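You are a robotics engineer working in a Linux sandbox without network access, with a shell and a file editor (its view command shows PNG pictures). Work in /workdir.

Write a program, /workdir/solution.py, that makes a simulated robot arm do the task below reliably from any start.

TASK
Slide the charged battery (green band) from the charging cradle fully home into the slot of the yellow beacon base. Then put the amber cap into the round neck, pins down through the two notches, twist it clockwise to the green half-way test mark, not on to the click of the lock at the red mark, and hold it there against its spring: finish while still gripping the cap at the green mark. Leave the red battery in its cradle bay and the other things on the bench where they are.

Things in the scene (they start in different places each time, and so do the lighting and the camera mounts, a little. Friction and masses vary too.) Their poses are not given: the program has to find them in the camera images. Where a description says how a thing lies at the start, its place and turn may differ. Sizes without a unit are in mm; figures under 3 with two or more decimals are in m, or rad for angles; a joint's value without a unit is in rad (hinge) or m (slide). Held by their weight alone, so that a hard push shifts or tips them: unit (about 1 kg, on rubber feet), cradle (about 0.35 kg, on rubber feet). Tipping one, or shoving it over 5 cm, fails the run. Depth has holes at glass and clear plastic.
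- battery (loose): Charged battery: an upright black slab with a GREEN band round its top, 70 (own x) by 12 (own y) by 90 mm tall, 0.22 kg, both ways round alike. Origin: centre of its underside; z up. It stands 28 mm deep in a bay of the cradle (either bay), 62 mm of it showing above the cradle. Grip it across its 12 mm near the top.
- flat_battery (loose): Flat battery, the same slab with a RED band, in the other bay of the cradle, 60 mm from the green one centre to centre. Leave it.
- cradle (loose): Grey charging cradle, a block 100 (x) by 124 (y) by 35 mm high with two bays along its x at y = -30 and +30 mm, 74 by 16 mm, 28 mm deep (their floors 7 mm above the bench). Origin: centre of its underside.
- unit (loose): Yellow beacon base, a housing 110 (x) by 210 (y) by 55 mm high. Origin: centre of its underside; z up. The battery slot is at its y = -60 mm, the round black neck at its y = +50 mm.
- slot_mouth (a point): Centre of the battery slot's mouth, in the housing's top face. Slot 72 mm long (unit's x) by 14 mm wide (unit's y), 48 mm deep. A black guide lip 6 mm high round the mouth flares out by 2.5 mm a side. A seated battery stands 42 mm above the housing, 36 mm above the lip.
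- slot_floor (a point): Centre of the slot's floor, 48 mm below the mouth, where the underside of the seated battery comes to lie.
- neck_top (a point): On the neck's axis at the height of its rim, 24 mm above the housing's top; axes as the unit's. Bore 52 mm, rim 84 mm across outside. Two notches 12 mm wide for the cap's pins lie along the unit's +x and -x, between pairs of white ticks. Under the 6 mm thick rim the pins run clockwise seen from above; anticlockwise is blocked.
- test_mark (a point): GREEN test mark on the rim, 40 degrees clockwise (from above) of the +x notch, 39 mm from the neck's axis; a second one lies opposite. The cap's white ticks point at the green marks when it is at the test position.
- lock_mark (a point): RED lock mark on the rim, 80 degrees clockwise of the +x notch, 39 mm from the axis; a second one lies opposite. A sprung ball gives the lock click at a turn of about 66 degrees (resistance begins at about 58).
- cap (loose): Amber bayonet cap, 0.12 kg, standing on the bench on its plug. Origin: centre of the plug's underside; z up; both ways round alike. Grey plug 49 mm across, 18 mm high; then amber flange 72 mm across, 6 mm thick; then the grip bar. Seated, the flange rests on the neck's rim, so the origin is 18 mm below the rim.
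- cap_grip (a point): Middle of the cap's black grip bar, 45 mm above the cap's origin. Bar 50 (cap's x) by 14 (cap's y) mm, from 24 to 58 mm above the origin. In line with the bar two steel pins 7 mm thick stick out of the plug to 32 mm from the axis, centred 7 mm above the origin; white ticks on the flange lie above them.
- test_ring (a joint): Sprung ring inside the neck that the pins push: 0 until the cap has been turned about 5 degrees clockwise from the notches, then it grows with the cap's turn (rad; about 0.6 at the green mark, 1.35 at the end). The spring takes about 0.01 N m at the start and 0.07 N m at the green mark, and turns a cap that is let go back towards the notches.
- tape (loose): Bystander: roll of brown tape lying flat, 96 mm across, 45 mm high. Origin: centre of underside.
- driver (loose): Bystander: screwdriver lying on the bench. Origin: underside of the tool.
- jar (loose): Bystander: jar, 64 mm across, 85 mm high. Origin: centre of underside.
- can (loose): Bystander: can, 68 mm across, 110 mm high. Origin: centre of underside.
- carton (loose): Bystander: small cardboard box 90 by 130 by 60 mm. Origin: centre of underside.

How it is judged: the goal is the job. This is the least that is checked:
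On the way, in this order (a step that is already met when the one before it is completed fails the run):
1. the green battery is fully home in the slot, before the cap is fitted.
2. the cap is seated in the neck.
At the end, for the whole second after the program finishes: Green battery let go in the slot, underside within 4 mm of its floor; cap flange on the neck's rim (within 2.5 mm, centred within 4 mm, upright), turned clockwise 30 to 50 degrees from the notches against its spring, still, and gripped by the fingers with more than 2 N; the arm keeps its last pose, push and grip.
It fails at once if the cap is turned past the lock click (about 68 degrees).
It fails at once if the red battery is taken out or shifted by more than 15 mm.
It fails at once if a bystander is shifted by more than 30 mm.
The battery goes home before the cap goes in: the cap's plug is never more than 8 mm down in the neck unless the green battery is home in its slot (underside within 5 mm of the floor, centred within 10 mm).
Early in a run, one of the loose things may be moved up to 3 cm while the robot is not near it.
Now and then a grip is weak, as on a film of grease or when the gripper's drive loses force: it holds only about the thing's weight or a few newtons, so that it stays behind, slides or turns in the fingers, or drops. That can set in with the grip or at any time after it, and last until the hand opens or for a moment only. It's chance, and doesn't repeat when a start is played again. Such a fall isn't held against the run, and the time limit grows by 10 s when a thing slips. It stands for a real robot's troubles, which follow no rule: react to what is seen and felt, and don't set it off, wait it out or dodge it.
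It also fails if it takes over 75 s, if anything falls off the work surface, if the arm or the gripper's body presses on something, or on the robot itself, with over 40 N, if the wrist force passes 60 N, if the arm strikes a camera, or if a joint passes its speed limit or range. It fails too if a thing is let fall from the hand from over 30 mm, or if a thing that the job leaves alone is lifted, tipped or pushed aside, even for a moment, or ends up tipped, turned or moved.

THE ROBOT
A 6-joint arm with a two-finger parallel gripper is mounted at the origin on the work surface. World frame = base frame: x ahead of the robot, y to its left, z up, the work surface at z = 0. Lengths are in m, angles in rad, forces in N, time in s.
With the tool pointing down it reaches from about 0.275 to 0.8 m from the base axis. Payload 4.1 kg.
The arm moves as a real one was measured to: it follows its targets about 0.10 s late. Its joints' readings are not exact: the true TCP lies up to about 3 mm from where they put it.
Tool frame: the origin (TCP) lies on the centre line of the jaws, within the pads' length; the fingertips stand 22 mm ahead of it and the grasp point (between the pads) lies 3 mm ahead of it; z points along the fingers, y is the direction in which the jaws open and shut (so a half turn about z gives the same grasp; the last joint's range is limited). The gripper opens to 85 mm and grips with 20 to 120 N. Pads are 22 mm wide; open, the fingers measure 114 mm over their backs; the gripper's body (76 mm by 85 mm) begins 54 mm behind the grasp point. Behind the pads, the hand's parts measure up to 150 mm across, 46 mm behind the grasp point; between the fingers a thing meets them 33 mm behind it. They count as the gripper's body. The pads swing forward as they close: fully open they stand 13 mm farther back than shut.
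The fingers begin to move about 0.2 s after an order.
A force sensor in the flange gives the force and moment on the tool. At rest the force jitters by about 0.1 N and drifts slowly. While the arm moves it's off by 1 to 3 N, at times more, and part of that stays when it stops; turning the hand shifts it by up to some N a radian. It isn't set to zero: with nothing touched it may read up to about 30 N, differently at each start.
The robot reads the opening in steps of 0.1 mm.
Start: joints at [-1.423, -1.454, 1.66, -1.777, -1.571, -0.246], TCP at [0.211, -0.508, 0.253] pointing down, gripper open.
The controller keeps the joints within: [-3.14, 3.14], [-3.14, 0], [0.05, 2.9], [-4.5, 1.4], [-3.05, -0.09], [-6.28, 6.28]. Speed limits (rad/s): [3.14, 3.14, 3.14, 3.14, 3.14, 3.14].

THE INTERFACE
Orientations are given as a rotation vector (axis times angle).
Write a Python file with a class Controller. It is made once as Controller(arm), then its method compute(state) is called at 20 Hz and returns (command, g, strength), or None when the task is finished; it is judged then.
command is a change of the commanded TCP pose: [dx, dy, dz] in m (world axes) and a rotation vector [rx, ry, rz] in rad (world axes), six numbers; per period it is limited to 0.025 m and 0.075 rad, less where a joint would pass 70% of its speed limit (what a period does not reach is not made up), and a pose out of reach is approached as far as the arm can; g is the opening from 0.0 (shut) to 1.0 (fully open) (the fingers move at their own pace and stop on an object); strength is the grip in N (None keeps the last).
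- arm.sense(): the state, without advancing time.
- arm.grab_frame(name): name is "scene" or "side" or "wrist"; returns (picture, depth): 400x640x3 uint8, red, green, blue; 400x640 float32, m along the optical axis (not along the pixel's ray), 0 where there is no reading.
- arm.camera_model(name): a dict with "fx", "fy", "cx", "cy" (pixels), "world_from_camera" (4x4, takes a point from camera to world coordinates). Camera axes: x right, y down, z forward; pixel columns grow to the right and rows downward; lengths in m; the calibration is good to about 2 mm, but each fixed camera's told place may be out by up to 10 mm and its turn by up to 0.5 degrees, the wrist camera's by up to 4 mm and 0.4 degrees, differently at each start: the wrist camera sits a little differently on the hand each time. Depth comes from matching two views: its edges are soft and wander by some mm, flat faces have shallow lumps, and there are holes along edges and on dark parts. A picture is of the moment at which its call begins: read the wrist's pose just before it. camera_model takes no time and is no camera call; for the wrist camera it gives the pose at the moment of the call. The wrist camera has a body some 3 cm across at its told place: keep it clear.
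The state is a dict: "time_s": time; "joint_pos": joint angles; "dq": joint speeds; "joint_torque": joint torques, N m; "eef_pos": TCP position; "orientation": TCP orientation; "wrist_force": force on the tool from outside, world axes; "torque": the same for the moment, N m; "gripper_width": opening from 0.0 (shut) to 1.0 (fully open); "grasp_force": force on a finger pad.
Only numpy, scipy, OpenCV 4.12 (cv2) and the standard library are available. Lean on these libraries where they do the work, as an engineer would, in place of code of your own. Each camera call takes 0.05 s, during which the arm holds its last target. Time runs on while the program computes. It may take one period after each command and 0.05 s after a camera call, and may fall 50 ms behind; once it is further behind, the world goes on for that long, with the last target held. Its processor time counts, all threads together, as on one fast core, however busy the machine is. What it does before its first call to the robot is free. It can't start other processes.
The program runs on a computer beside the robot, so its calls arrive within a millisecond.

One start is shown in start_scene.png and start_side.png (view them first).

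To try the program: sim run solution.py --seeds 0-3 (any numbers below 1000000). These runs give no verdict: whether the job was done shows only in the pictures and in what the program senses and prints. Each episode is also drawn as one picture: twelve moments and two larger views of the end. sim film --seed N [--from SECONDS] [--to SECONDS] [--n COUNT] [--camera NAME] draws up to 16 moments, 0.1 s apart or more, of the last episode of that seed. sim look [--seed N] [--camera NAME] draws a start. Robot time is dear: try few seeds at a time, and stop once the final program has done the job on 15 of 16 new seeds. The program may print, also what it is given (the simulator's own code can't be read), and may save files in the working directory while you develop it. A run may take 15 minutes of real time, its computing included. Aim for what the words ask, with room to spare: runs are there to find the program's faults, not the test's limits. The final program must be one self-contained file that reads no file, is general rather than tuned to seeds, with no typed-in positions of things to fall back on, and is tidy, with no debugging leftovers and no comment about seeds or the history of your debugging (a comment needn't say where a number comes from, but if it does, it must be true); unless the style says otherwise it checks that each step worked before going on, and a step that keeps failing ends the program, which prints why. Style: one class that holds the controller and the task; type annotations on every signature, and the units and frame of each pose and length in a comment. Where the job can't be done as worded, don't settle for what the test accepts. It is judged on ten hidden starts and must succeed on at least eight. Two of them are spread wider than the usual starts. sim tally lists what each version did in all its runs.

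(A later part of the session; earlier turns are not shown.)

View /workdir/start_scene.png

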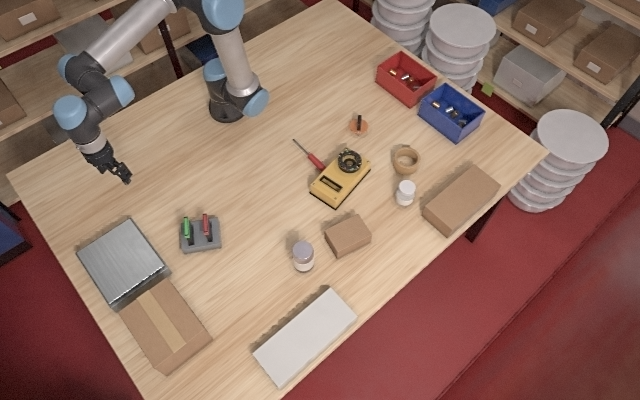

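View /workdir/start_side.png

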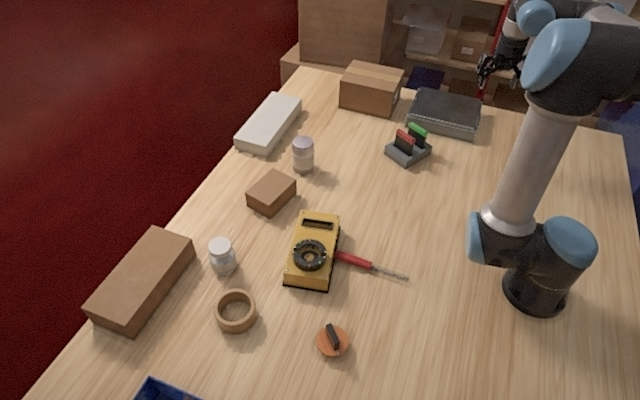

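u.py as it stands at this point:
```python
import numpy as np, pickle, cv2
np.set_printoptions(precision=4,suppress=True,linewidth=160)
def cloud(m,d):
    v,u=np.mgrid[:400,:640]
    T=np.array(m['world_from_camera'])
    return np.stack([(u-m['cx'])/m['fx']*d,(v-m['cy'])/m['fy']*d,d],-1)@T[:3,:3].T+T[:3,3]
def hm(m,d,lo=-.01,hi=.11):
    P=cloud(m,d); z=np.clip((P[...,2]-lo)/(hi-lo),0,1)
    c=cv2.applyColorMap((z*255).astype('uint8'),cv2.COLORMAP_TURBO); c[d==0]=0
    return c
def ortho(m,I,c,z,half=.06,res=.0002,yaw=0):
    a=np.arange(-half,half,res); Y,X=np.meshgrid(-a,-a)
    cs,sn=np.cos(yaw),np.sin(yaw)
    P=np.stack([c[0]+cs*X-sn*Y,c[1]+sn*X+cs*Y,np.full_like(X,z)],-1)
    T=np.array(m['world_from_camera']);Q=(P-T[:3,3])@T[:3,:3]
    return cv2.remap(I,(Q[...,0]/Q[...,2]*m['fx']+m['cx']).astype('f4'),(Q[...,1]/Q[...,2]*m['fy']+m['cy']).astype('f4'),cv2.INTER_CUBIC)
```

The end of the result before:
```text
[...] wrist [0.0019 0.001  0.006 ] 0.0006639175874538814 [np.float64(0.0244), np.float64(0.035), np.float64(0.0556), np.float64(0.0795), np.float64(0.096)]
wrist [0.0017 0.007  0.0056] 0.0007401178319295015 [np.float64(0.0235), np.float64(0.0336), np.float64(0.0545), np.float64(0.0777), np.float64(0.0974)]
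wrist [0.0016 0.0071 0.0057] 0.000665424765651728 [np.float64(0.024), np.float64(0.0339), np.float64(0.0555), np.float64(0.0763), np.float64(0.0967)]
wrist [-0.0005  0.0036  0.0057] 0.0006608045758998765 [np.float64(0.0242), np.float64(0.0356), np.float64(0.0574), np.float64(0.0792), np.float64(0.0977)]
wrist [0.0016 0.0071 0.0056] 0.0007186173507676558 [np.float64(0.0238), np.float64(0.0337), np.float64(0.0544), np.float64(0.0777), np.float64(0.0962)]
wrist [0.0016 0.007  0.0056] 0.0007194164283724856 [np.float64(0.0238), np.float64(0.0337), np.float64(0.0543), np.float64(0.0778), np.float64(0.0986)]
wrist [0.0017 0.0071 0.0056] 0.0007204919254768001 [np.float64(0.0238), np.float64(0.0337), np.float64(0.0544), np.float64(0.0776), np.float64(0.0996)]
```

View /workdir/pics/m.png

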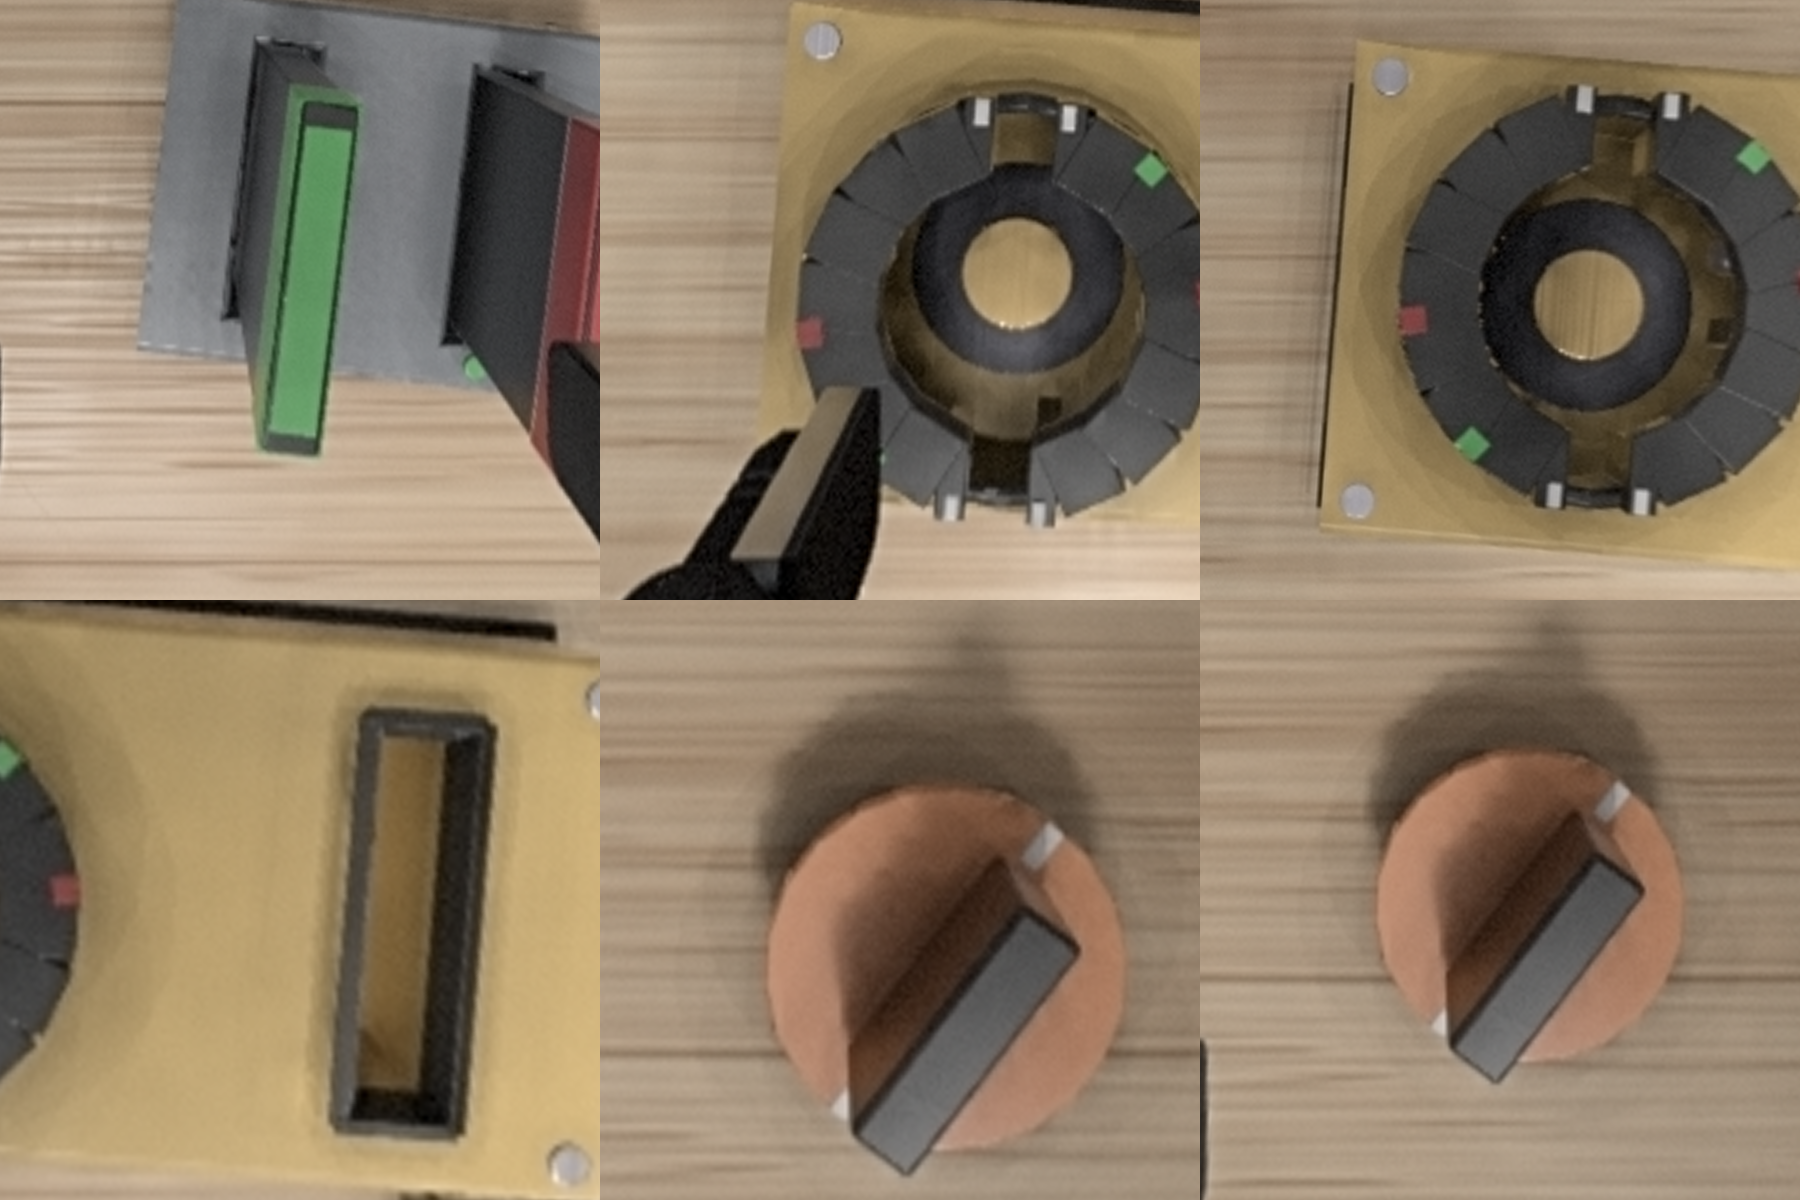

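```bash
cd /workdir; cat >> u.py <<'E'
from scipy.spatial.transform import Rotation as R
def toolT(st):
    T=np.eye(4);T[:3,:3]=R.from_rotvec(st['orientation']).as_matrix();T[:3,3]=st['eef_pos'];return T
def level(m,d):
    P=cloud(m,d); k=(abs(P[...,2])<.015)&(d>0); Q=P[k][::7]; T=np.array(m['world_from_camera']); c=T[:3,3]
    A=np.c_[Q[:,:2]-c[:2],np.ones(len(Q))]; w=np.ones(len(Q),bool)
    for i in range(5):
        s=np.linalg.lstsq(A[w],Q[w,2],rcond=None)[0]; r=Q[:,2]-A@s; w=abs(r)<2.5*r[w].std()
    T[:3,:3]=R.from_rotvec([-s[1],s[0],0]).as_matrix()@T[:3,:3]; T[2,3]-=s[2]
    return dict(m,world_from_camera=T)
E
python3 -c "
from u import *
F,L=pickle.load(open('d/p1.pkl','rb'))
F=F[2:]
for i in (3,4,5):
    m=level(F[i][1],F[i][3]); O=ortho(m,F[i][2],(.655,-.04),.079,.07).astype(int)
    out=[]
    for k in (O[...,1]-np.maximum(O[...,0],O[...,2])>20, (O[...,0]-O[...,1]>35)&(O[...,1]-O[...,2]<10), (O.min(-1)>150)&(O[...,0]-O[...,2]<20)):
        n,l,s,c=cv2.connectedComponentsWithStats(k.astype('u1'))
        out.append(np.array([[.655+.07-y*.0002,-.04+.07-x*.0002,a] for (x,y),a in zip(c[1:],s[1:,4]) if a>100]))
    print(i,[(o[:,:2].mean(0),len(o)) for o in out]); print(out[0],out[1],out[2], np.linalg.norm(out[1][0,:2]-out[1][1,:2]))
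im=np.full((900,1800,3),255,'u1')
for j,i in enumerate((6,9)):
    m=dict(F[i][1]); m['world_from_camera']=np.linalg.inv(toolT(F[i][4]))@m['world_from_camera']
    P=cloud(m,F[i][3])[F[i][3]>0]*1000
    P=P[(P[:,2]<40)&(P[:,2]>-35)&(abs(P[:,1])<70)]
    for x,y,z in P:
        if z>-8: cv2.circle(im,(int(j*900+450+y*6),int(200-x*6)),1,(0,0,0))
        cv2.circle(im,(int(j*900+450+y*6),int(650+z*6)),1,(0,0,200))
    for sg in (-1,1):
        w=F[i][4]['gripper_width']*42.5
        k=(abs(P[:,1]-sg*w)<6)&(abs(P[:,0])<7)&(P[:,2]>-18)&(P[:,2]<2); print(i,sg,k.sum(),np.median(P[k,1]))
        k=(abs(P[:,1]-sg*(w+4))<2.5)&(P[:,0]>4)&(P[:,2]>-18)&(P[:,2]<2); print(i,sg,k.sum(),np.median(P[k,0]))
    cv2.line(im,(j*900+450,0),(j*900+450,900),(0,200,0));cv2.line(im,(0,200),(1800,200),(0,200,0));cv2.line(im,(0,650),(1800,650),(0,200,0))
cv2.imwrite('pics/m.png',im)
"
```

View /workdir/pics/m.png

```text
3 [(array([ 0.6529, -0.0479]), 2), (array([ 0.6528, -0.0478]), 2), (array([ 0.6462, -0.0388]), 5)]
[[  0.6808  -0.0753 653.    ]
 [  0.625   -0.0205 455.    ]] [[  0.6566  -0.0868 380.    ]
 [  0.6491  -0.0087 375.    ]] [[  0.6923  -0.0423 275.    ]
 [  0.6909  -0.0594 196.    ]
 [  0.6192  -0.0024 544.    ]
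 [  0.6149  -0.0363 111.    ]
 [  0.6137  -0.0535 177.    ]] 0.0784870558129347
4 [(array([ 0.681 , -0.0755]), 1), (array([ 0.653 , -0.0479]), 2), (array([ 0.6637, -0.0406]), 5)]
[[  0.681   -0.0755 700.    ]] [[  0.6568  -0.087  454.    ]
 [  0.6492  -0.0087 458.    ]] [[  0.7066  -0.0111 708.    ]
 [  0.6924  -0.0424 289.    ]
 [  0.6913  -0.0596 259.    ]
 [  0.6148  -0.0364 243.    ]
 [  0.6135  -0.0535 225.    ]] 0.07864650801062359
5 [(array([ 0.6545, -0.0469]), 2), (array([ 0.6545, -0.0467]), 2), (array([ 0.6466, -0.0369]), 5)]
[[  0.6825  -0.0744 661.    ]
 [  0.6264  -0.0194 691.    ]] [[  0.6582  -0.0858 451.    ]
 [  0.6507  -0.0076 534.    ]] [[  0.6939  -0.0413 237.    ]
 [  0.6926  -0.0585 220.    ]
 [  0.6162  -0.0355 192.    ]
 [  0.6151   0.0032 631.    ]
 [  0.615   -0.0525 239.    ]] 0.07852688527435348
6 -1 332 -42.17981562761591
6 -1 223 11.083352408319744
6 1 713 43.82522680035743
6 1 279 11.066138667458175
9 -1 60 -20.59032179451819
9 -1 267 11.192946658901825
9 1 420 22.28330436194362
9 1 326 11.505492825476582
```

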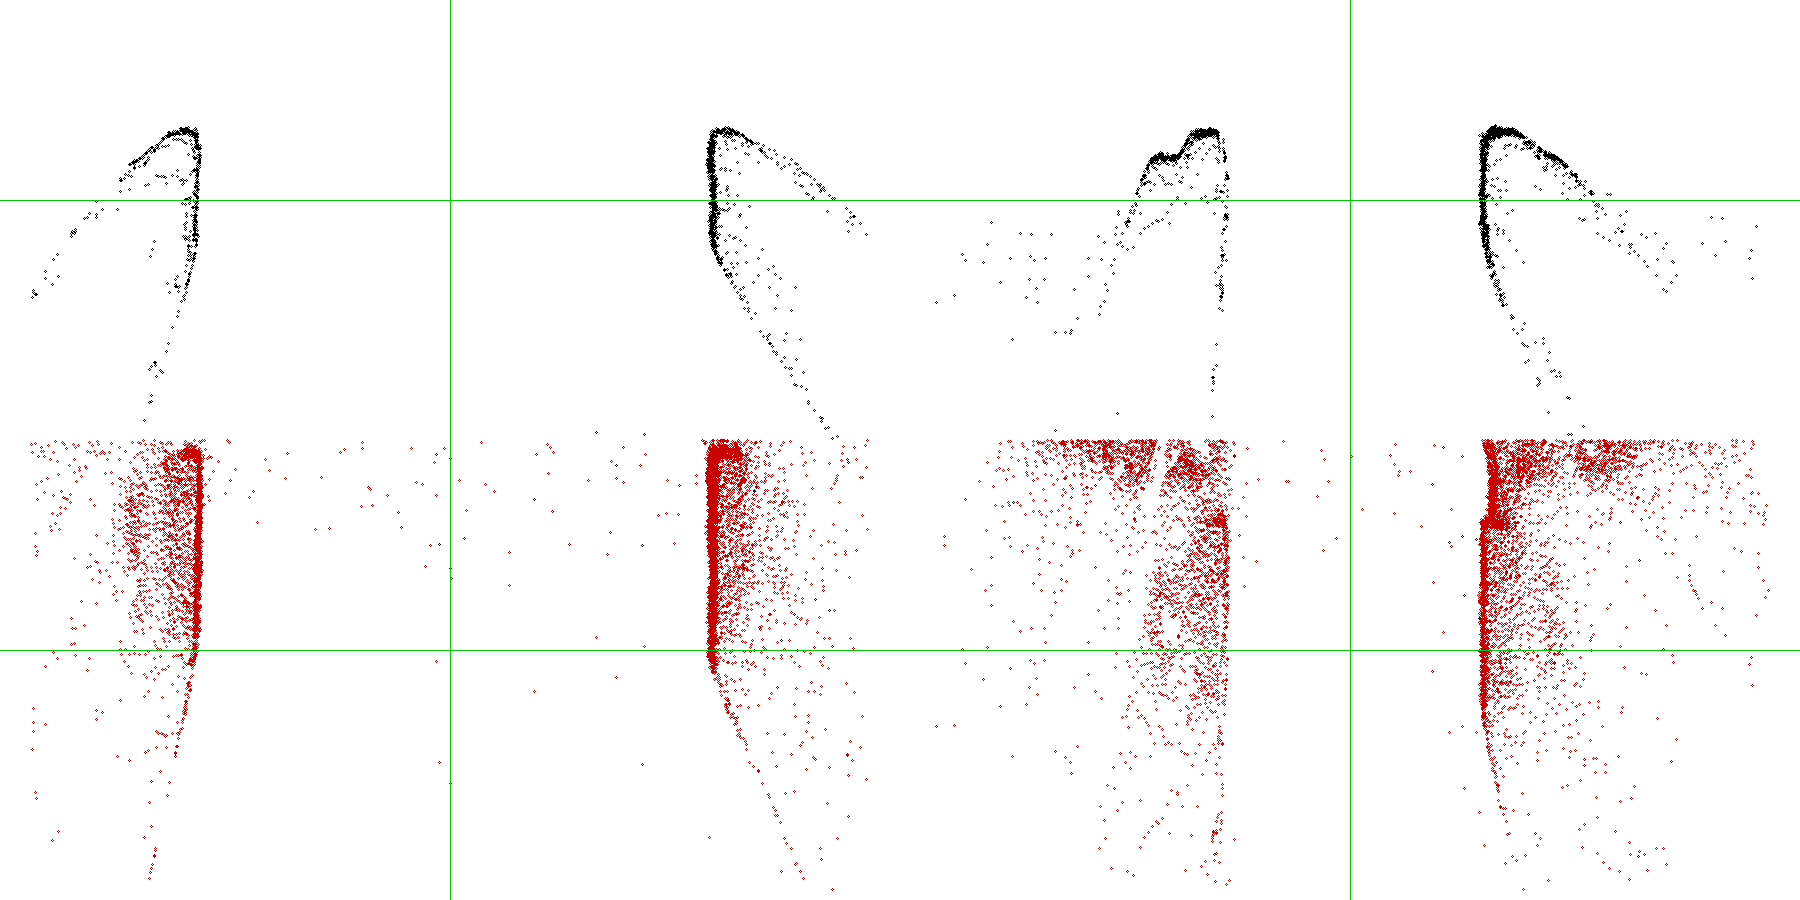

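```bash
cd /workdir; cat > v1.py <<'E'
from types import SimpleNamespace
import cv2, numpy as np
from scipy.spatial.transform import Rotation
cv2.setNumThreads(1)
DT=.05
MARKS=[('white',sx*.039,sy*.0085) for sx in (-1,1) for sy in (-1,1)]+[(c,.039*np.cos(np.radians(a)),.039*np.sin(np.radians(a))) for c,a in (('green',-40),('green',140),('red',-80),('red',100))]
class Controller:
    def __init__(self, arm):
        self.arm=arm; self.task=None; self.opening=1.; self.strength=60.; self.eye=np.zeros(3)
    def compute(self,state):
        self.state=state
        if self.task is None:
            self.pos=state['eef_pos'].copy(); self.rot=Rotation.from_rotvec(state['orientation']); self.task=self._job()
        try: pos,rot=next(self.task)
        except StopIteration: return None
        except RuntimeError as e: print('stop',e); return None
        c=np.r_[pos-self.pos,(rot*self.rot.inv()).as_rotvec()]; self.pos,self.rot=pos,rot
        return c,self.opening,self.strength
    def _wait(self,t):
        for _ in range(round(t/DT)): yield self.pos,self.rot
    def _move(self,pos,rot=None,speed=.4,settle=.25):
        rot=self.rot if rot is None else rot
        p0,r0=self.pos,self.rot; d=np.array(pos)-p0; w=(rot*r0.inv()).as_rotvec(); L=np.linalg.norm(d)
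        T=max(L/speed*np.pi/2,np.linalg.norm(w)/1.2*np.pi/2,np.sqrt(L*4.93/1.5),np.sqrt(np.linalg.norm(w)*4.93/8),DT); n=int(np.ceil(T/DT))
        for i in range(1,n+1):
            a=.5-.5*np.cos(np.pi*i/n); yield p0+a*d,Rotation.from_rotvec(a*w)*r0
        yield from self._wait(settle)
    @staticmethod
    def _down(yaw): return Rotation.from_euler('xz',[np.pi,yaw])
    @staticmethod
    def _outward(yaw,xy):
        a=np.arctan2(xy[1],xy[0]); return a+(yaw-a+np.pi/2)%np.pi-np.pi/2
    def _grab(self,name):
        return self.arm.sense(),self.arm.camera_model(name),*self.arm.grab_frame(name)
    def _view(self,name):
        st,m,rgb,depth=self._grab(name)
        T=np.array(m['world_from_camera']); tool=Rotation.from_rotvec(st['orientation'])
        o=T[:3,3]+(tool.apply(self.eye) if name=='wrist' else 0); A=T[:3,:3]
        v,u=np.mgrid[:400,:640].astype(np.float32)
        cam=np.stack([(u-m['cx'])/m['fx']*depth,(v-m['cy'])/m['fy']*depth,depth],-1)
        q=cam[::5,::5][depth[::5,::5]>0]@A.T; q=q[abs(q[:,2]+o[2])<.025]
        B=np.c_[q[:,:2],np.ones(len(q))]; r=q[:,2]-np.median(q[:,2])
        for _ in range(5):
            k=abs(r)<3.5*np.median(abs(r)); s=np.linalg.lstsq(B[k],q[k,2],rcond=None)[0]; r=q[:,2]-B@s
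        A=Rotation.from_rotvec([-s[1],s[0],0]).as_matrix()@A; o[2]=-s[2]
        xyz=cam@A.T.astype(np.float32)+o.astype(np.float32); xyz[depth<=0]=np.nan
        bench=np.median(rgb[::5,::5][abs(xyz[::5,::5,2])<.008].mean(-1))
        return SimpleNamespace(rgb=rgb.astype(np.float32)/bench,xyz=xyz,axes=A,origin=o,m=m,tcp=st['eef_pos'],tool=tool)
    @staticmethod
    def _sample(view,P,img):
        q=(P-view.origin)@view.axes; m=view.m
        return cv2.remap(img,(q[...,0]/q[...,2]*m['fx']+m['cx']).astype('f4'),(q[...,1]/q[...,2]*m['fy']+m['cy']).astype('f4'),cv2.INTER_LINEAR)
    def _calibrate(self,view):
        p=view.tool.inv().apply(view.xyz[np.isfinite(view.xyz[...,2])]-view.tcp)
        p=p[(p[:,2]>-.018)&(p[:,2]<-.002)]
        ys=[];xs=[]
        for s in (-1,1):
            f=p[(abs(p[:,1]-s*.0425)<.009)&(abs(p[:,0])<.02)]
            x=np.percentile(f[:,0],90); y=np.median(f[(f[:,0]<x-.004)&(f[:,0]>x-.014),1]); ys.append(y)
            xs.append(np.median(f[(s*(f[:,1]-y)>.002)&(s*(f[:,1]-y)<.005)&(f[:,0]>x-.004),0]))
        self.eye=-np.array([np.mean(xs)-.011,np.mean(ys),0]); print('eye',xs,ys,self.eye)
    @staticmethod
    def _points(views,c,half):
        P=[];C=[]
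        for v in views:
            k=(abs(v.xyz[...,0]-c[0])<half[0])&(abs(v.xyz[...,1]-c[1])<half[1])&(v.xyz[...,2]>-.02)&(v.xyz[...,2]<.125)
            P.append(v.xyz[k]);C.append(v.rgb[k])
        return np.vstack(P),np.vstack(C)
    def _match(self,thing,views,c,half,cell):
        P,C=self._points(views,c,half); z=P[:,2]; r,g,b=C.T; lum=C.mean(1)
        size=.135 if thing=='unit' else .06
        n=int(size/cell); X,Y=np.mgrid[-n:n+1,-n:n+1]*cell
        if thing=='unit':
            deck=(abs(z-.055)<.011)&(g>1.25*b)&(lum>.4)
            tests=[deck,(abs(z-.077)<.013)&(lum<.7),~deck,~deck]
            def regions(x,y):
                out=np.maximum(abs(x)-.055,abs(y)-.105); neck=np.hypot(x,y-.05); slot=np.maximum(abs(x)-.04,abs(y+.06)-.011)
                return [(out<-.003)&(neck>.046)&(slot>.004),(neck>.027)&(neck<.042),slot<0,(out>.004)&(out<.016)]
            yaws=np.radians(np.arange(0,360,6))
        else:
            tests=[(abs(z-.028)<.016)&(r>1.2*g)&(r<2.2*g),(z>.028)&(z<.068)&(lum<.7),z<.014]
            def regions(x,y):
                d=np.hypot(x,y); bar=np.maximum(abs(x)-.025,abs(y)-.007)
                return [(d<.035)&(bar>.002),bar<0,(d>.042)&(d<.055)]
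            yaws=np.radians(np.arange(0,180,10))
        lo=np.array(c[:2])-half; shape=(2*np.array(half)/cell).astype(int)+2
        ij=((P[:,:2]-lo)/cell).astype(int); idx=ij[:,0]*shape[1]+ij[:,1]
        cnt=np.maximum(np.bincount(idx,minlength=shape.prod()),1)
        layers=[(np.bincount(idx,2.*t-1,shape.prod())/cnt).reshape(shape).astype('f4') for t in tests]
        best=(-1,None,0)
        for a in yaws:
            M=regions(np.cos(a)*X+np.sin(a)*Y,-np.sin(a)*X+np.cos(a)*Y)
            S=sum(cv2.filter2D(l,-1,(m/m.sum()).astype('f4'),borderType=cv2.BORDER_CONSTANT) for l,m in zip(layers,M))/len(M)
            _,s,_,(j,i)=cv2.minMaxLoc(S)
            if s>best[0]: best=(s,lo+(np.array([i,j])+.5)*cell,a)
        print(thing,best)
        return best
    def _green(self,views,c,half):
        P,C=self._points(views,c,half); k=(C[:,1]>1.15*C[:,0])&(C[:,1]>1.15*C[:,2])&(C[:,1]>.25)&(P[:,2]>.07)
        P=P[k]; c=np.median(P,0); P=P[np.linalg.norm(P-c,axis=1)<.05]
        top=np.percentile(P[:,2],75)
        if len(views)==1: P=P[P[:,2]>top-.002]
        ax=np.linalg.eigh(np.cov(P[:,:2].T))[1]; q=np.percentile(P[:,:2]@ax,[2,98],axis=0)
        print('green',len(P),ax@q.mean(0),q[1]-q[0],top)
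        return ax@q.mean(0),np.arctan2(ax[1,1],ax[0,1])
    def _bar(self,view,c):
        P,C=self._points([view],c,(.04,.04)); P=P[(abs(P[:,2]-.057)<.004)&(np.hypot(*(P[:,:2]-c).T)<.034)]
        ax=np.linalg.eigh(np.cov(P[:,:2].T))[1]; q=np.percentile(P[:,:2]@ax,[2,98],axis=0)
        print('bar',len(P),ax@q.mean(0),q[1]-q[0])
        return ax@q.mean(0),np.arctan2(ax[1,1],ax[0,1])
    def _neck(self,view,c,yaw):
        r,g,b=cv2.split(view.rgb)
        feat=dict(white=np.minimum(np.minimum(r,g),b)-(r-b),green=g-np.maximum(r,b),red=r-g-abs(g-b))
        hidden=cv2.dilate((view.xyz[...,2]>.092).astype('u1'),np.ones((7,7),'u1'))
        for w in (.007,.005,.0045):
            Rz=Rotation.from_euler('z',yaw).as_matrix()[:2,:2]
            G=np.mgrid[-w:w:41j,-w:w:41j].transpose(1,2,0); A=[];B=[]
            for col,x,y in MARKS:
                p=(G+[x,y])@Rz.T+c; P=np.dstack([p,np.full((41,41),.0797)])
                f=self._sample(view,P,feat[col]); base=np.median(f)
                if f.max()-base<.08 or self._sample(view,P,hidden)[10:31,10:31].any(): continue
                wt=np.clip(f-(base+f.max())/2,0,None); A.append((x,y));B.append((p*wt[...,None]).sum((0,1))/wt.sum())
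            A=np.array(A);B=np.array(B)
            while True:
                if len(A)<4: return None
                a=(A-A.mean(0))@[1,1j];bb=(B-B.mean(0))@[1,1j]; yaw=np.angle(np.vdot(a,bb)); e=abs(a*np.exp(1j*yaw)-bb)
                if e.max()<w/6: break
                A=np.delete(A,e.argmax(),0);B=np.delete(B,e.argmax(),0)
            c=B.mean(0)-Rotation.from_euler('z',yaw).as_matrix()[:2,:2]@A.mean(0)
        print('neck',c,np.degrees(yaw),len(A),e.max())
        return c,yaw
    def _press(self,z,speed,limit,zero):
        while self.pos[2]>z:
            f=self.state['wrist_force']-zero
            if f[2]>limit: return False
            yield self.pos-[0,0,speed*DT],self.rot
        return True
    def _job(self):
        V=[self._view('scene'),self._view('side')]
        self._calibrate(self._view('wrist'))
        W=((.53,0),(.33,.6))
        b,by=self._green(V,*W); _,u,uy=self._match('unit',V,*W,.005); _,c,cy=self._match('cap',V,*W,.005)
        yield from self._move([*b,.17],self._down(self._outward(by,b)))
        self.opening=.4
        b,by=self._green([self._view('wrist')],b,(.08,.08))
        yield from self._move([*b,.135],self._down(self._outward(by,b)))
        b,by=self._green([self._view('wrist')],b,(.08,.08))
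        yield from self._move([*b,.125],self._down(self._outward(by,b)),settle=0)
        yield from self._move([*b,.091],speed=.1)
        self._view('wrist')
        self.opening=0; yield from self._wait(.8)
        self._view('wrist')
        yield from self._move([*b,.21],speed=.15)
        self._view('wrist')
        ex=lambda a:np.array([np.cos(a),np.sin(a)]); ey=lambda a:np.array([-np.sin(a),np.cos(a)])
        yaw=self._outward(uy,u)
        yield from self._move([*(u-.06*ey(uy)-.02*ex(yaw)),.21],self._down(yaw))
        v=self._view('wrist'); _,u,uy=self._match('unit',[v],u,(.17,.17),.004); n,uy=self._neck(v,u+.05*ey(uy),uy)
        yaw=self._outward(uy,u)
        yield from self._move([*(n-.11*ey(uy)),.155],self._down(yaw))
        n,uy=self._neck(self._view('wrist'),n,uy)
        yield from self._move([*(n-.11*ey(uy)),.152],self._down(self._outward(uy,u)))
        zero=self.state['wrist_force']
        ok=yield from self._press(.135,.012,10,zero)
        if ok: ok=yield from self._press(.1,.03,10,zero)
        if ok: ok=yield from self._press(.08,.008,15,zero)
        yield from self._wait(.3)
        self._view('wrist')
        self.opening=.4; yield from self._wait(.6)
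        yield from self._move([*self.pos[:2],.16])
        v=self._view('wrist'); self._green([v],self.pos,(.06,.06)); n,uy=self._neck(v,n,uy)
        yield from self._move([*c,.15],self._down(self._outward(cy,c)))
        v=self._view('wrist'); _,c,cy=self._match('cap',[v],c,(.11,.11),.003); c,cy=self._bar(v,c)
        yield from self._move([*c,.1],self._down(self._outward(cy,c)))
        c,cy=self._bar(self._view('wrist'),c)
        yield from self._move([*c,.09],self._down(self._outward(cy,c)),settle=0)
        yield from self._move([*c,.052],speed=.1)
        self._view('wrist')
        self.opening=0; yield from self._wait(.8)
        self._view('wrist')
        yield from self._move([*c,.18],speed=.2)
        self._view('wrist')
        yaw=self._outward(uy,u)
        yield from self._move([*(n-.075*ex(yaw)),.17],self._down(yaw))
        n,uy=self._neck(self._view('wrist'),n,uy)
        yaw=self._outward(uy,u)
        yield from self._move([*n,.14],self._down(yaw))
        self._view('wrist')
        zero=self.state['wrist_force']
        ok=yield from self._press(.1,.01,10,zero)
        yield from self._wait(.3); self._view('wrist')
        print('seat',self.pos)
        if self.pos[2]<.117:
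            yield from self._move(self.pos+[0,0,.001])
            yield from self._move(self.pos,self._down(yaw-.7))
            yield from self._wait(.5); self._view('wrist')
E
cat > rec.py <<'E'

import pickle as _pk, os as _os, numpy as _np
_np.set_printoptions(precision=4,suppress=True,linewidth=160)
_Base=Controller
class _Arm:
    def __init__(s,a): s.a=a; s.F=[]
    def sense(s): return s.a.sense()
    def camera_model(s,n): return s.a.camera_model(n)
    def grab_frame(s,n):
        st=s.a.sense(); m=s.a.camera_model(n); f=s.a.grab_frame(n); s.F.append((n,m,f[0],f[1],st)); return f
class Controller(_Base):
    def __init__(s,arm):
        super().__init__(_Arm(arm)); s._L=[]; s._fn='d/r%03d.pkl'%len(_os.listdir('d')); print(s._fn)
    def compute(s,st):
        try: r=super().compute(st)
        except Exception:
            import traceback; print(traceback.format_exc()); r=None
        s._L.append((dict(st),s.pos.copy(),s.rot.as_rotvec()))
        if r is None: _pk.dump((s.arm.F,s._L),open(s._fn,'wb'))
        return r
E
python3 - <<'E'
from u import *
import v1,time
F,L=pickle.load(open('d/p1.pkl','rb'))
C=v1.Controller(None)
def V(i):
    f=F[i]; C._grab=lambda n:(f[4],f[1],f[2],f[3]); return C._view(f[0])
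t=time.process_time();S=[V(0),V(1)];print(time.process_time()-t)
W=((.53,0),(.33,.6))
C._green(S,*W);t=time.process_time();_,u,uy=C._match('unit',S,*W,.005);print(time.process_time()-t);_,c,cy=C._match('cap',S,*W,.005)
C._calibrate(V(2))
for i in (2,3,4): C._green([V(i)],(.5,-.19),(.08,.08))
for i in (5,6,7):
    v=V(i);t=time.process_time();_,u,uy=C._match('unit',[v],u,(.17,.17),.004);C._neck(v,u+.05*np.array([-np.sin(uy),np.cos(uy)]),uy);print(time.process_time()-t)
for i in (8,9,10):
    v=V(i);_,c,cy=C._match('cap',[v],c,(.11,.11),.003);print(C._bar(v,c))
E
```

```text
0.02682487999999994
green 209 [ 0.5041 -0.2082] [0.0367 0.0647] 0.090717256
unit (0.7389573454856873, array([ 0.6625, -0.0875]), np.float64(6.178465552059927))
0.3987464849999999
cap (0.9352176189422607, array([0.4025, 0.3125]), np.float64(2.443460952792061))
eye [np.float64(0.010569881411466395), np.float64(0.010486328180287718)] [np.float64(-0.04155339507906951), np.float64(0.04420499266589209)] [ 0.0005 -0.0013 -0.    ]
green 1116 [ 0.5117 -0.2004] [0.0104 0.0625] 0.09831475
green 2376 [ 0.5124 -0.2006] [0.0105 0.0645] 0.0983079
green 2356 [ 0.5095 -0.1992] [0.0112 0.0615] 0.098154694
unit (0.752068042755127, array([ 0.6465, -0.0955]), np.float64(6.178465552059927))
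neck [ 0.6535 -0.0466] -4.460757739042184 8 0.0005714236382503578
0.446685432
unit (0.596275269985199, array([ 0.6465, -0.0955]), np.float64(6.178465552059927))
neck [ 0.6538 -0.0467] -4.413330659778441 7 0.0004270477306403275
0.24978101200000014
unit (0.5885378122329712, array([ 0.6505, -0.0955]), np.float64(6.178465552059927))
neck [ 0.6531 -0.0462] -4.439051806314318 8 0.0004081849946158073
0.24918824200000023
cap (0.8133987784385681, array([0.405, 0.312]), np.float64(2.443460952792061))
bar 837 [0.4079 0.3104] [0.0143 0.0461]
(array([0.4079, 0.3104]), np.float64(2.4804482259175504))
cap (0.5635129809379578, array([0.4045, 0.3085]), np.float64(2.6179938779914944))
bar 1427 [0.4083 0.3106] [0.0132 0.0455]
(array([0.4083, 0.3106]), np.float64(2.4939157218157466))
cap (0.9207155108451843, array([0.407, 0.308]), np.float64(2.443460952792061))
bar 1492 [0.4059 0.3125] [0.0138 0.0453]
(array([0.4059, 0.3125]), np.float64(2.484507124028676))
```

```bash
cd /workdir; cat v1.py rec.py > dev.py; sim run dev.py --seeds 1-2
```

```text
seed 1: ran (27.79 s, 0.69 s of it while the program computed)
  peaks (forces smoothed over 0.04 s; joint_speed as a share of its limit): {'wrist_N': 15.66, 'joint_speed': 0.38}
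  printed:
    d/r002.pkl
    eye [np.float64(0.009506070240413327), np.float64(0.009781356766128284)] [np.float64(-0.04510011672511182), np.float64(0.03997561994193652)] [ 0.0014  0.0026 -0.    ]
    green 139 [ 0.488  -0.2912] [0.0402 0.0597] 0.08820203
    unit (0.46714580059051514, array([0.5875, 0.0925]), np.float64(5.654866776461628))
    cap (0.7365818023681641, array([0.4125, 0.3425]), np.float64(1.0471975511965976))
    green 1467 [ 0.4915 -0.2802] [0.0093 0.0635] 0.09785144
    green 2245 [ 0.4921 -0.28  ] [0.0101 0.0635] 0.09795645
    unit (0.6978083848953247, array([0.6355, 0.0685]), np.float64(0.20943951023931956))
    neck [0.6221 0.1176] 15.221067710040353 6 0.0004912606093167772
    neck [0.6222 0.1179] 15.262719246264053 7 0.0006961837008852983
    green 1709 [0.6539 0.0132] [0.0096 0.064 ] 0.09781915
    neck [0.6225 0.118 ] 15.439135916460314 7 0.0007338943486042315
    cap (0.9059412479400635, array([0.412, 0.345]), np.float64(1.0471975511965976))
    bar 1202 [0.412  0.3474] [0.0114 0.0462]
    bar 1957 [0.4118 0.3475] [0.012  0.0463]
    neck [0.6222 0.1183] 15.445928281678142 7 0.0007399695277452549
    seat [0.6222 0.1183 0.1125]
seed 2: ran (32.57 s, 0.72 s of it while the program computed)
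  peaks (forces smoothed over 0.04 s; joint_speed as a share of its limit): {'wrist_N': 23.52, 'joint_speed': 0.36}
  printed:
    d/r002.pkl
    eye [np.float64(0.008141588581499732), np.float64(0.007841290734071043)] [np.float64(-0.04245567141406599), np.float64(0.042436492674860604)] [ 0.003  0.    -0.   ]
    green 124 [ 0.6212 -0.2246] [0.0246 0.0698] 0.08790052
    unit (0.446574330329895, array([0.5225, 0.0375]), np.float64(6.178465552059927))
    cap (0.714435875415802, array([0.4925, 0.4075]), np.float64(1.9198621771937625))
    green 1605 [ 0.6222 -0.2295] [0.01   0.0645] 0.09774026
    green 2195 [ 0.6228 -0.2301] [0.0098 0.0646] 0.09786756
    unit (0.7394829988479614, array([0.5185, 0.0375]), np.float64(6.178465552059927))
    neck [0.5236 0.0875] -5.83384426760069 6 0.0004902546339620362
    neck [0.524  0.0876] -5.9150207359436155 8 0.0006984851279114023
    green 1783 [ 0.5137 -0.0218] [0.01   0.0646] 0.097825736
    neck [0.524  0.0876] -5.91680710648906 8 0.000676749335453663
    cap (0.9248260855674744, array([0.501, 0.434]), np.float64(1.7453292519943295))
    bar 1396 [0.4977 0.4375] [0.013  0.0445]
    bar 2030 [0.498 0.438] [0.013  0.0462]
    neck [0.5231 0.0877] -5.924060111966719 8 0.0006932867108781888
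    seat [0.5231 0.0877 0.1115]
seed 1 drawn, picture: /workdir/pics/film_4_1.png
seed 2 drawn, picture: /workdir/pics/film_4_2.png
2 run
```

View /workdir/pics/film_4_1.png

```bash
cd /workdir; ls -la d; cat > show.py <<'E'
from u import *
import sys
F,L=pickle.load(open(sys.argv[1],'rb'))
W=[f for f in F if f[0]=='wrist']
if len(sys.argv)>2: W=[W[int(i)] for i in sys.argv[2].split(',')]
I=[cv2.putText(f[2][...,::-1].copy(),'%d t=%.1f z=%.3f'%([id(g) for g in F].index(id(f)),f[4]['time_s'],f[4]['eef_pos'][2]),(5,20),0,.7,(255,0,0),2) for f in W]
while len(I)%3: I.append(I[0]*0)
cv2.imwrite('pics/m.png',np.vstack([np.hstack(I[i:i+3]) for i in range(0,len(I),3)]))
E
cat > lg.py <<'E'
from u import *
import sys
F,L=pickle.load(open(sys.argv[1],'rb'))
np.set_printoptions(precision=2,floatmode='fixed')
for st,p,r in L[::int(sys.argv[4]) if len(sys.argv)>4 else 1]:
    if float(sys.argv[2])<=st['time_s']<=float(sys.argv[3]): print('%.2f'%st['time_s'],st['eef_pos']*1e3,(p-st['eef_pos'])*1e3,st['wrist_force'],st['torque'],'%.1f %.1f'%(st['gripper_width']*85,st['grasp_force']))
E
python3 show.py d/r002.pkl 3,4,5,6,7,8,9,13,14,15,16,17,18
```

View /workdir/pics/m.png

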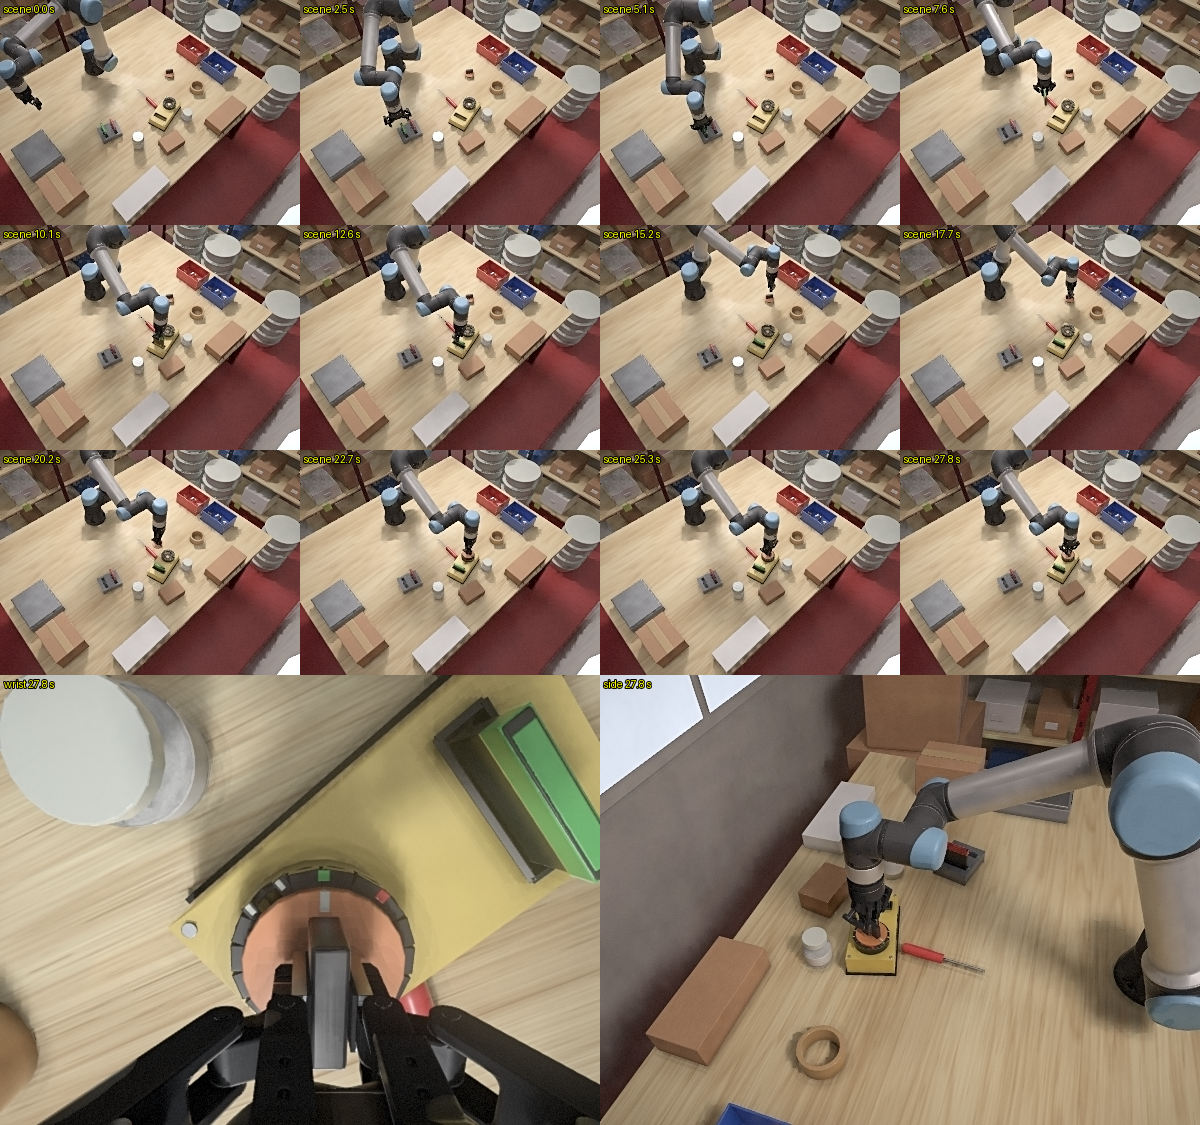

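```text
total 67204
drwxr-xr-x 2 agent agent     4096 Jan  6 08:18 .
drwxr-xr-x 4 agent agent     4096 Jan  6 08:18 ..
-rw-r--r-- 1 agent agent  5377163 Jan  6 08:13 p0_0.pkl
-rw-r--r-- 1 agent agent 25419272 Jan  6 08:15 p1.pkl
-rw-r--r-- 1 agent agent 38010499 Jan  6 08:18 r002.pkl
```

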